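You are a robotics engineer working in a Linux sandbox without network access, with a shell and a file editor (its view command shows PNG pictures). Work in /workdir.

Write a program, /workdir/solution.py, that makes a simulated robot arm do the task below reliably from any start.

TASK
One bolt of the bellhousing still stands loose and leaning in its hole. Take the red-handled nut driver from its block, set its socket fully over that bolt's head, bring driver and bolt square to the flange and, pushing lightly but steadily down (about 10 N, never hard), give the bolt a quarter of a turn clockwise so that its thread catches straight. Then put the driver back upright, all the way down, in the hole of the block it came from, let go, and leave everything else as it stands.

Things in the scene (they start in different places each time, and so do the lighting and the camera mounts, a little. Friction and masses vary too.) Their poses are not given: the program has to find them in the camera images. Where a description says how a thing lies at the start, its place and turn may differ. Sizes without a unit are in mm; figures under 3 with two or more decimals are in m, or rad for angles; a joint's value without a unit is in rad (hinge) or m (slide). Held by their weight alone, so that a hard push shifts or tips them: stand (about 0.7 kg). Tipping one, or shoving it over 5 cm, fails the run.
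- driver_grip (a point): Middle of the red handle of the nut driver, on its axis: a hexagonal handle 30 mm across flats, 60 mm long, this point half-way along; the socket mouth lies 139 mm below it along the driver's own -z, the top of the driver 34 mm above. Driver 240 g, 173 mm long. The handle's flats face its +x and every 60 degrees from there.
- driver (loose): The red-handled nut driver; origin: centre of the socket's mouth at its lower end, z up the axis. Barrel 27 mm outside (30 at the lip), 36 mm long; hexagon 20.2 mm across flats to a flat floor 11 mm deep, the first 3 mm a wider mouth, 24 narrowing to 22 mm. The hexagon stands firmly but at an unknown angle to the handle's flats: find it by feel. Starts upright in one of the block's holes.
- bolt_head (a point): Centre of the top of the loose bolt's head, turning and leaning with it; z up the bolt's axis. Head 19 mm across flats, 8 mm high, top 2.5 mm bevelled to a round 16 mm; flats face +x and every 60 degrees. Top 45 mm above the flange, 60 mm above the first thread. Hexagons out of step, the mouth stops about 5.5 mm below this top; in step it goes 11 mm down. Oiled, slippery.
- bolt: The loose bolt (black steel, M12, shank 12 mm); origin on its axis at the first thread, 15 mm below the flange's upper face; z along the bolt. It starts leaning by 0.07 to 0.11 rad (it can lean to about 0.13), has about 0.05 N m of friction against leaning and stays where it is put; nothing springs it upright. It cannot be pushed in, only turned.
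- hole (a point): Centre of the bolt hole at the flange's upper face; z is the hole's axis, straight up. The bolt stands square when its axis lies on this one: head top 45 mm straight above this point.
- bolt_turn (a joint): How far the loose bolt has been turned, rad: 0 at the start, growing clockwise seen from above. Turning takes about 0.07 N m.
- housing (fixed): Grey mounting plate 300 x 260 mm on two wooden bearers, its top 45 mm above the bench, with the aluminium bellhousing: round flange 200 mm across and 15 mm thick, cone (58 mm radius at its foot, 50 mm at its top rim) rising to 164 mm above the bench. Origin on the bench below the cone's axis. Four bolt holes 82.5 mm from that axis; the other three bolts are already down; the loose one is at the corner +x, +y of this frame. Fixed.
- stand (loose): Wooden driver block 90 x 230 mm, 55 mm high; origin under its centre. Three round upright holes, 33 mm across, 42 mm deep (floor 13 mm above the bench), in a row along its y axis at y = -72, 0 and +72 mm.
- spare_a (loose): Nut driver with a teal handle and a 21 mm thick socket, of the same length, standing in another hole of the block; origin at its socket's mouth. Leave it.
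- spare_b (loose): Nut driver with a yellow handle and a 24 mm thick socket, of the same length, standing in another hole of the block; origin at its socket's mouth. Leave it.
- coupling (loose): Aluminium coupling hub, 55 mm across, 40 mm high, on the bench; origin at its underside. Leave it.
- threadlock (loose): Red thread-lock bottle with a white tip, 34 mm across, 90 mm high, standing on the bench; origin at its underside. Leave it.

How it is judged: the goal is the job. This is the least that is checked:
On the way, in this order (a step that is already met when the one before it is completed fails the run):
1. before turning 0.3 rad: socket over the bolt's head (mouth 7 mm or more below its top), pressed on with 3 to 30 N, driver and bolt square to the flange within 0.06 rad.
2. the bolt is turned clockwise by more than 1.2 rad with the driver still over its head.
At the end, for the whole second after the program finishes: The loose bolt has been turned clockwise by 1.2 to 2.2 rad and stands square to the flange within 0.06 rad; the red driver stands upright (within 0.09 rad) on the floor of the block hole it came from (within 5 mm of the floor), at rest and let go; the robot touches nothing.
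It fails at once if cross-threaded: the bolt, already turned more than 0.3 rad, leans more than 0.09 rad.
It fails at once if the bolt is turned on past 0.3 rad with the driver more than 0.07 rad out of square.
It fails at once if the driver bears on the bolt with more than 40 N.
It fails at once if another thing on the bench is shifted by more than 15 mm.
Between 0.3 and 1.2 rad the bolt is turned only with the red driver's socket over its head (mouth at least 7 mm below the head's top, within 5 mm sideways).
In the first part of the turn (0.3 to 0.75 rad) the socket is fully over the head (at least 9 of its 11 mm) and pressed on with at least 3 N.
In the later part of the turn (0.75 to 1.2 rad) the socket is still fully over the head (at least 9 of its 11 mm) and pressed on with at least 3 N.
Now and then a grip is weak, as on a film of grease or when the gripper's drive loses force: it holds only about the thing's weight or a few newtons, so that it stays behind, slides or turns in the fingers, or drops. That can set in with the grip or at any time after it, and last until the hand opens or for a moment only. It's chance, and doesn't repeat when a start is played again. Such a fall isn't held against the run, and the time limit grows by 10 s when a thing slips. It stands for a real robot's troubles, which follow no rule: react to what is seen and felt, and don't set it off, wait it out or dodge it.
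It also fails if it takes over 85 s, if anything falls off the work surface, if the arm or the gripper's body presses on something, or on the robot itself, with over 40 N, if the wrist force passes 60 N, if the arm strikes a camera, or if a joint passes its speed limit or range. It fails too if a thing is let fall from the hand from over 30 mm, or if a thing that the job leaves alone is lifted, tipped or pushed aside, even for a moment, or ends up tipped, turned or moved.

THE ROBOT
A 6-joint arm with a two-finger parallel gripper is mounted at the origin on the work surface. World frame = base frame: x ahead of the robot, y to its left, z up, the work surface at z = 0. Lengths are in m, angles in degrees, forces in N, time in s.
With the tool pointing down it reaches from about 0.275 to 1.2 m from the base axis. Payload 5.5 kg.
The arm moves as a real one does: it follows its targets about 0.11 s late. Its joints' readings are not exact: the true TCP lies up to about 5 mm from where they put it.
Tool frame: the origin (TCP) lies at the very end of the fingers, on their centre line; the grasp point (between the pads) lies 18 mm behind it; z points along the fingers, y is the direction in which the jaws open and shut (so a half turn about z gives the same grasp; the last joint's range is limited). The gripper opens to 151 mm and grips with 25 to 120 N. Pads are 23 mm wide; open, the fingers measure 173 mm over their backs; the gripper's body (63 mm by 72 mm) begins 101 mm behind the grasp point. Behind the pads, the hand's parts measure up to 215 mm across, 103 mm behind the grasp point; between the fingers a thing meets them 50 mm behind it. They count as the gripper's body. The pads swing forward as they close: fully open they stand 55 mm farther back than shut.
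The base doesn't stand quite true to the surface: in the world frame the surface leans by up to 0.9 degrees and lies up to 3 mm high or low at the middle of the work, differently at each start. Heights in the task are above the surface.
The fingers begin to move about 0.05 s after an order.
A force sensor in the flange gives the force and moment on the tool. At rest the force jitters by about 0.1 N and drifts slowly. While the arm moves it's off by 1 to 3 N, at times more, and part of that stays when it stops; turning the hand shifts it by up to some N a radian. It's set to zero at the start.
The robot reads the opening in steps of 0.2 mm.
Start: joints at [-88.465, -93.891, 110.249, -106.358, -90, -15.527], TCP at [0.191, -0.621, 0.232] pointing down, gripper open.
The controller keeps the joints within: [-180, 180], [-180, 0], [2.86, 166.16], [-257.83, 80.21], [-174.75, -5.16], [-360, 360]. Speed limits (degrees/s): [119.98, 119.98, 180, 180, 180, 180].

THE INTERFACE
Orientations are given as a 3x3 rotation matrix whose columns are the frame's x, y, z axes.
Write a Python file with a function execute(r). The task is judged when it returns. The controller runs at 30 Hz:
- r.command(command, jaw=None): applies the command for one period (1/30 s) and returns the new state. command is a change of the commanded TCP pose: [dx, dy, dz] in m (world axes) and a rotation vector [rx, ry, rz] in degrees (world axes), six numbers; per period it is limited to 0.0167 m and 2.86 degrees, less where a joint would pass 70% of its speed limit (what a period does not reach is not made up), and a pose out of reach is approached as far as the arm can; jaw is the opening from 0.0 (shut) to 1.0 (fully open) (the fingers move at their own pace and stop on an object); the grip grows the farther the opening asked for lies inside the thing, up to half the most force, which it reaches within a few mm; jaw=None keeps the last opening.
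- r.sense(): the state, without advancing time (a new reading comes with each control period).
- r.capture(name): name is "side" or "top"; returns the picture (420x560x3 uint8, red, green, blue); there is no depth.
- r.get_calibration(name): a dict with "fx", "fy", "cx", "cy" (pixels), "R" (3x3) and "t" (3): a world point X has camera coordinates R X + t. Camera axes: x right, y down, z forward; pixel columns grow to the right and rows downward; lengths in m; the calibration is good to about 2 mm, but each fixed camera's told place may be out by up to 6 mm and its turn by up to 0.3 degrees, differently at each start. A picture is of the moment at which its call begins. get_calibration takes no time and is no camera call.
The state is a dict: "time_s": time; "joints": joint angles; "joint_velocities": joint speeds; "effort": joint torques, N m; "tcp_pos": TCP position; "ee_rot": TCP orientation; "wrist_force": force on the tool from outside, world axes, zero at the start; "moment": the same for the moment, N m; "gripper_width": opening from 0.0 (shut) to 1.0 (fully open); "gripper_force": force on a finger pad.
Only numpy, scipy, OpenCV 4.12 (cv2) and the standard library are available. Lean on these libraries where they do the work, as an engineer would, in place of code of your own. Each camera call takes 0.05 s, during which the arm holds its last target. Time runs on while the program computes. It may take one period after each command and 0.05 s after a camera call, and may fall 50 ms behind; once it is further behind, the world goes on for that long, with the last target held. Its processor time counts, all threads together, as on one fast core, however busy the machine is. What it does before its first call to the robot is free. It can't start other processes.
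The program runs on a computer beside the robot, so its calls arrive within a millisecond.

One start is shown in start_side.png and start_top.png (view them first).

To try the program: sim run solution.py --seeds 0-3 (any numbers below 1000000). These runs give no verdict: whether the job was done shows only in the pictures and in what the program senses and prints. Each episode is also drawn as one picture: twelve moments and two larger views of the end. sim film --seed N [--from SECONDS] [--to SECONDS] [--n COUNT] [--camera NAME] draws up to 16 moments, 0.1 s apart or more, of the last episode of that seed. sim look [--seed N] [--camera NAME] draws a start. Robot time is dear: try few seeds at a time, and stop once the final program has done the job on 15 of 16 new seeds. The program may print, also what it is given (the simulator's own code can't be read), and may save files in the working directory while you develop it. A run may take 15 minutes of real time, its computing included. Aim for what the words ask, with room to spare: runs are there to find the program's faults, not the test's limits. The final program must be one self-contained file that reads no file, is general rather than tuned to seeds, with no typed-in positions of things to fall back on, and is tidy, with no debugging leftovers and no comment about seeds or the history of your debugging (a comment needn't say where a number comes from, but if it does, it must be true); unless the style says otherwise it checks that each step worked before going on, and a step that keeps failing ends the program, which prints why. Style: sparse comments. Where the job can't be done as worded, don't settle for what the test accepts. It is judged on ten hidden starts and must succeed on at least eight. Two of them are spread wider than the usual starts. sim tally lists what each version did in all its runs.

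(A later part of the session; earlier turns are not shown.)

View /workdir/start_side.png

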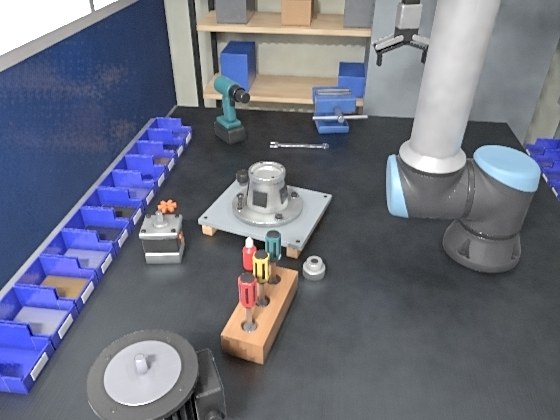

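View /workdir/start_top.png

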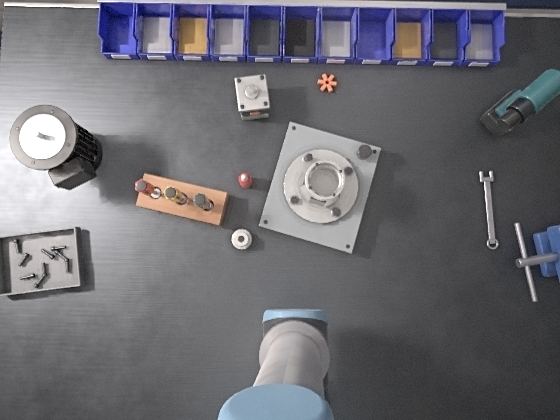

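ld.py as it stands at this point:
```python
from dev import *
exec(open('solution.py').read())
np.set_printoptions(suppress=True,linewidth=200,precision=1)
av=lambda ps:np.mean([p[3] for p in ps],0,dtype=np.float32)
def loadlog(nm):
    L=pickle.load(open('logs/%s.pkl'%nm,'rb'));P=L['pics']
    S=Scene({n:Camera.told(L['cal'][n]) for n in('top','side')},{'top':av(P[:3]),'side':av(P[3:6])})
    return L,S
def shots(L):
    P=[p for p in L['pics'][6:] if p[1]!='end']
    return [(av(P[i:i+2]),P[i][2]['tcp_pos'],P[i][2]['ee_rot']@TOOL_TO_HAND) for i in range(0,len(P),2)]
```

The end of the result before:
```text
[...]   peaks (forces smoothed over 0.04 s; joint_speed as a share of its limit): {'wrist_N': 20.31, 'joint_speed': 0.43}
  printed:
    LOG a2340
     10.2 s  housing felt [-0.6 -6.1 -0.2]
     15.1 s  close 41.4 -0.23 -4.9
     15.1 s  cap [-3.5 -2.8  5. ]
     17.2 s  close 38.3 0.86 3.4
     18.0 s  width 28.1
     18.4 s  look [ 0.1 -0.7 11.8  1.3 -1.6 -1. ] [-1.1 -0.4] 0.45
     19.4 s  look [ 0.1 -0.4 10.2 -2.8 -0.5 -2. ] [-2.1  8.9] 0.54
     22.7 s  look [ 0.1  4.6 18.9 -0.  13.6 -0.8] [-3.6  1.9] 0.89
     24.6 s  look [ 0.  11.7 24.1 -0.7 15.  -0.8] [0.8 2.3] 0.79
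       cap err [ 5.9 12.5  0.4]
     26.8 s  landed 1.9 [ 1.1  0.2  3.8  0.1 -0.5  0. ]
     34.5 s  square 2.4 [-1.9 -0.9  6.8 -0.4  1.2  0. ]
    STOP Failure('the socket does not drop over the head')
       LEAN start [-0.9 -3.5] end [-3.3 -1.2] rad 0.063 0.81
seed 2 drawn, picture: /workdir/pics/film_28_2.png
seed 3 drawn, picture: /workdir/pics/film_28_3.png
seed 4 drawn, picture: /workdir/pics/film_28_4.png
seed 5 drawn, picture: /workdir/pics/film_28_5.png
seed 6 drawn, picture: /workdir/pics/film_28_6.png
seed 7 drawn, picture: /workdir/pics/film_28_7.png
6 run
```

```bash
cd /workdir; cat > t15.py <<'E'
from ld import *
import sys
for nm in sys.argv[1:]:
    log=pickle.load(open('logs/%s.pkl'%nm,'rb'))['log']
    idx=[i for i in range(2,len(log)-2) if log[i]['jaw'] and log[i-1]['jaw'] and abs(log[i-1]['jaw']-log[i]['jaw']-.001/.151)<1e-6 and abs(log[i]['jaw']-log[i+1]['jaw']-.001/.151)>1e-6]
    for i in idx[:3]:
        j=i
        while abs(log[j-1]['jaw']-log[j]['jaw']-.001/.151)<1e-6:j-=1
        H=log[i]['ee_rot']@TOOL_TO_HAND;m0=np.mean([l['moment'] for l in log[j-3:j]],0)
        print(nm,round(log[i]['time_s'],1),'w',round(log[i]['gripper_width']*151,1),[int(np.cross(H[:,2],l['moment']-m0)@H[:,0]/.26*100) for l in log[j-6:i+1]],[int(np.cross(H[:,2],l['moment']-m0)@H[:,0]/.26*100) for l in log[i+1:i+5]],[round(l['gripper_force'],2) for l in log[i-2:i+2]])
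L,S=loadlog('56438');S.adjust(L['notes']['rim']);c=S.cams['side']
sh=shots(L)[:2]
for nm in('b5426','ce6e4','a2340'):
    sh+=shots(loadlog(nm)[0])[:2]
ims=[]
for k,nm in enumerate(('56438','b5426','ce6e4','a2340')):
    L,S=loadlog(nm);S.adjust(L['notes']['rim']);c=S.cams['side']
    for s in shots(L)[:2]:
        u=c.project(s[1]+.02*UP);ims.append(np.vstack([view(s[0],u,30,4,[c.project(s[1]+.055*UP)]),view(S.new_red('side',s[0])*600,u,30,4)]))
sheet(ims,8,'t')
E
python3 t15.py 56438 b5426 8b6f7 ce6e4 820a3 a2340
```

View /workdir/pics/t.png

```text
56438 15.4 w 41.4 [-5, -3, 0, 0, 1, -2, 1, 2, -1, 1, 0, 5, 1, -5, 2, 1, -1, 1, 0, -1, 0, 1, 5, 20] [71, -6, -3, -6] [0.0, 0.05, 0.04, 0.17]
56438 17.6 w 37.4 [-1, 0, -3, -4, 5, 0, -5, 0, -1, 1, -4, 0, 1, -1, 5, 1, -1, -3, 1, -3, 2, 4, -1, 1, -3, 0, -1, 49] [-4, -9, -115, -29] [0.0, 0.0, 0.0, 0.0]
56438 23.1 w 36.3 [4, 6, 3, 1, 0, 0, -1, 4, 1, 0, 4, 5, 2, 1, 1, 0, 4, 1, 0, 3, 48] [0, -17, -14, -59] [0.0, 0.0, 0.0, 0.0]
b5426 16.0 w 36.3 [0, -3, 7, 2, 0, -3, 0, 1, -2, -1, 4, 0, -1, -1, 2, 0, 0, -1, 0, -2, 0, -3, 3, 0, 0, -5, 3, 10, 30] [38, -6, -8, -2] [0.0, 0.08, 0.06, 0.06]
b5426 18.3 w 34.3 [1, -4, 1, 4, -3, -1, 2, 1, 3, 0, -2, 2, 0, 2, -1, -1, 1, 0, 0, 0, 2, -1, 6, 1, 5, 0, 2, 3, 5, 0, -37] [6, 14, 21, 59] [0.0, 0.0, 0.0, 0.0]
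8b6f7 15.2 w 33.4 [0, -2, 0, -1, 3, -2, 0, -3, 0, 0, 0, 0, 0, 0, -1, 1, 3, 0, -2, 3, 1, -1, 0, -1, 3, 0, 0, -7, -2, 1, 7, 27] [21, 0, -2, -9] [0.0, 0.07, 0.02, 0.02]
8b6f7 17.6 w 32.3 [0, 1, 1, 3, 0, -3, -3, -1, 4, 6, 1, 5, -4, -3, 0, -2, 0, 2, 4, 3, -1, 5, 2, -4, -3, 0, -4, -1, 2, 6, 6, 2, 4] [1, -5, -7, 0] [0.0, 0.0, 0.0, 0.0]
ce6e4 15.2 w 37.4 [6, 5, 4, 0, -1, 1, 1, 1, 4, 0, 3, 0, 1, -3, 0, 5, 2, 1, 3, 0, 3, 4, -4, 6, 1, 1, -2, 78] [-3, 0, -2, -3] [0.0, 0.0, 0.17, 0.0]
ce6e4 17.5 w 35.4 [2, 2, -2, 0, 0, -1, 0, -2, 3, 3, 1, -2, 4, 0, 2, -2, 0, -2, 0, 4, 0, 2, 0, -2, 0, 0, 9, -1, -1, -37] [-53, 6, 19, 9] [0.0, 0.0, 0.21, 0.11]
820a3 15.2 w 32.3 [4, 1, 0, 2, 0, -1, 7, 5, 3, 3, 2, 2, 0, 3, 2, 3, 0, 5, 0, 4, 0, 2, 2, 1, 1, -2, 1, 0, 0, -4, 4, 4, -1] [3, -4, 4, 6] [0.0, 0.0, 0.01, 0.0]
820a3 17.6 w 32.3 [-4, -8, 1, -2, 3, -1, 0, -1, -3, -2, -3, -5, 0, -2, 0, 2, 1, 0, 0, -4, 0, -2, 0, -1, -8, -2, 0, -1, -5, 0, 0, 0, -35] [14, 8, 6, 1] [0.0, 0.0, 0.0, 0.12]
a2340 15.1 w 41.4 [3, 5, 0, 0, 0, 0, -1, -3, 2, -1, 0, -3, 0, 1, -1, 3, 1, -8, -7, -1, 0, -5, 0, -22] [0, -3, 1, -4] [0.0, 0.0, 0.0, 0.0]
a2340 17.2 w 38.3 [-1, 0, 0, 0, -1, 2, 0, -2, -5, -2, -6, -1, -3, -6, -5, 0, 0, -1, 0, 0, -2, -4, -3, -2, 4, -1, 85] [-10, -17, -32, -32] [0.0, 0.0, 0.06, 0.0]
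```

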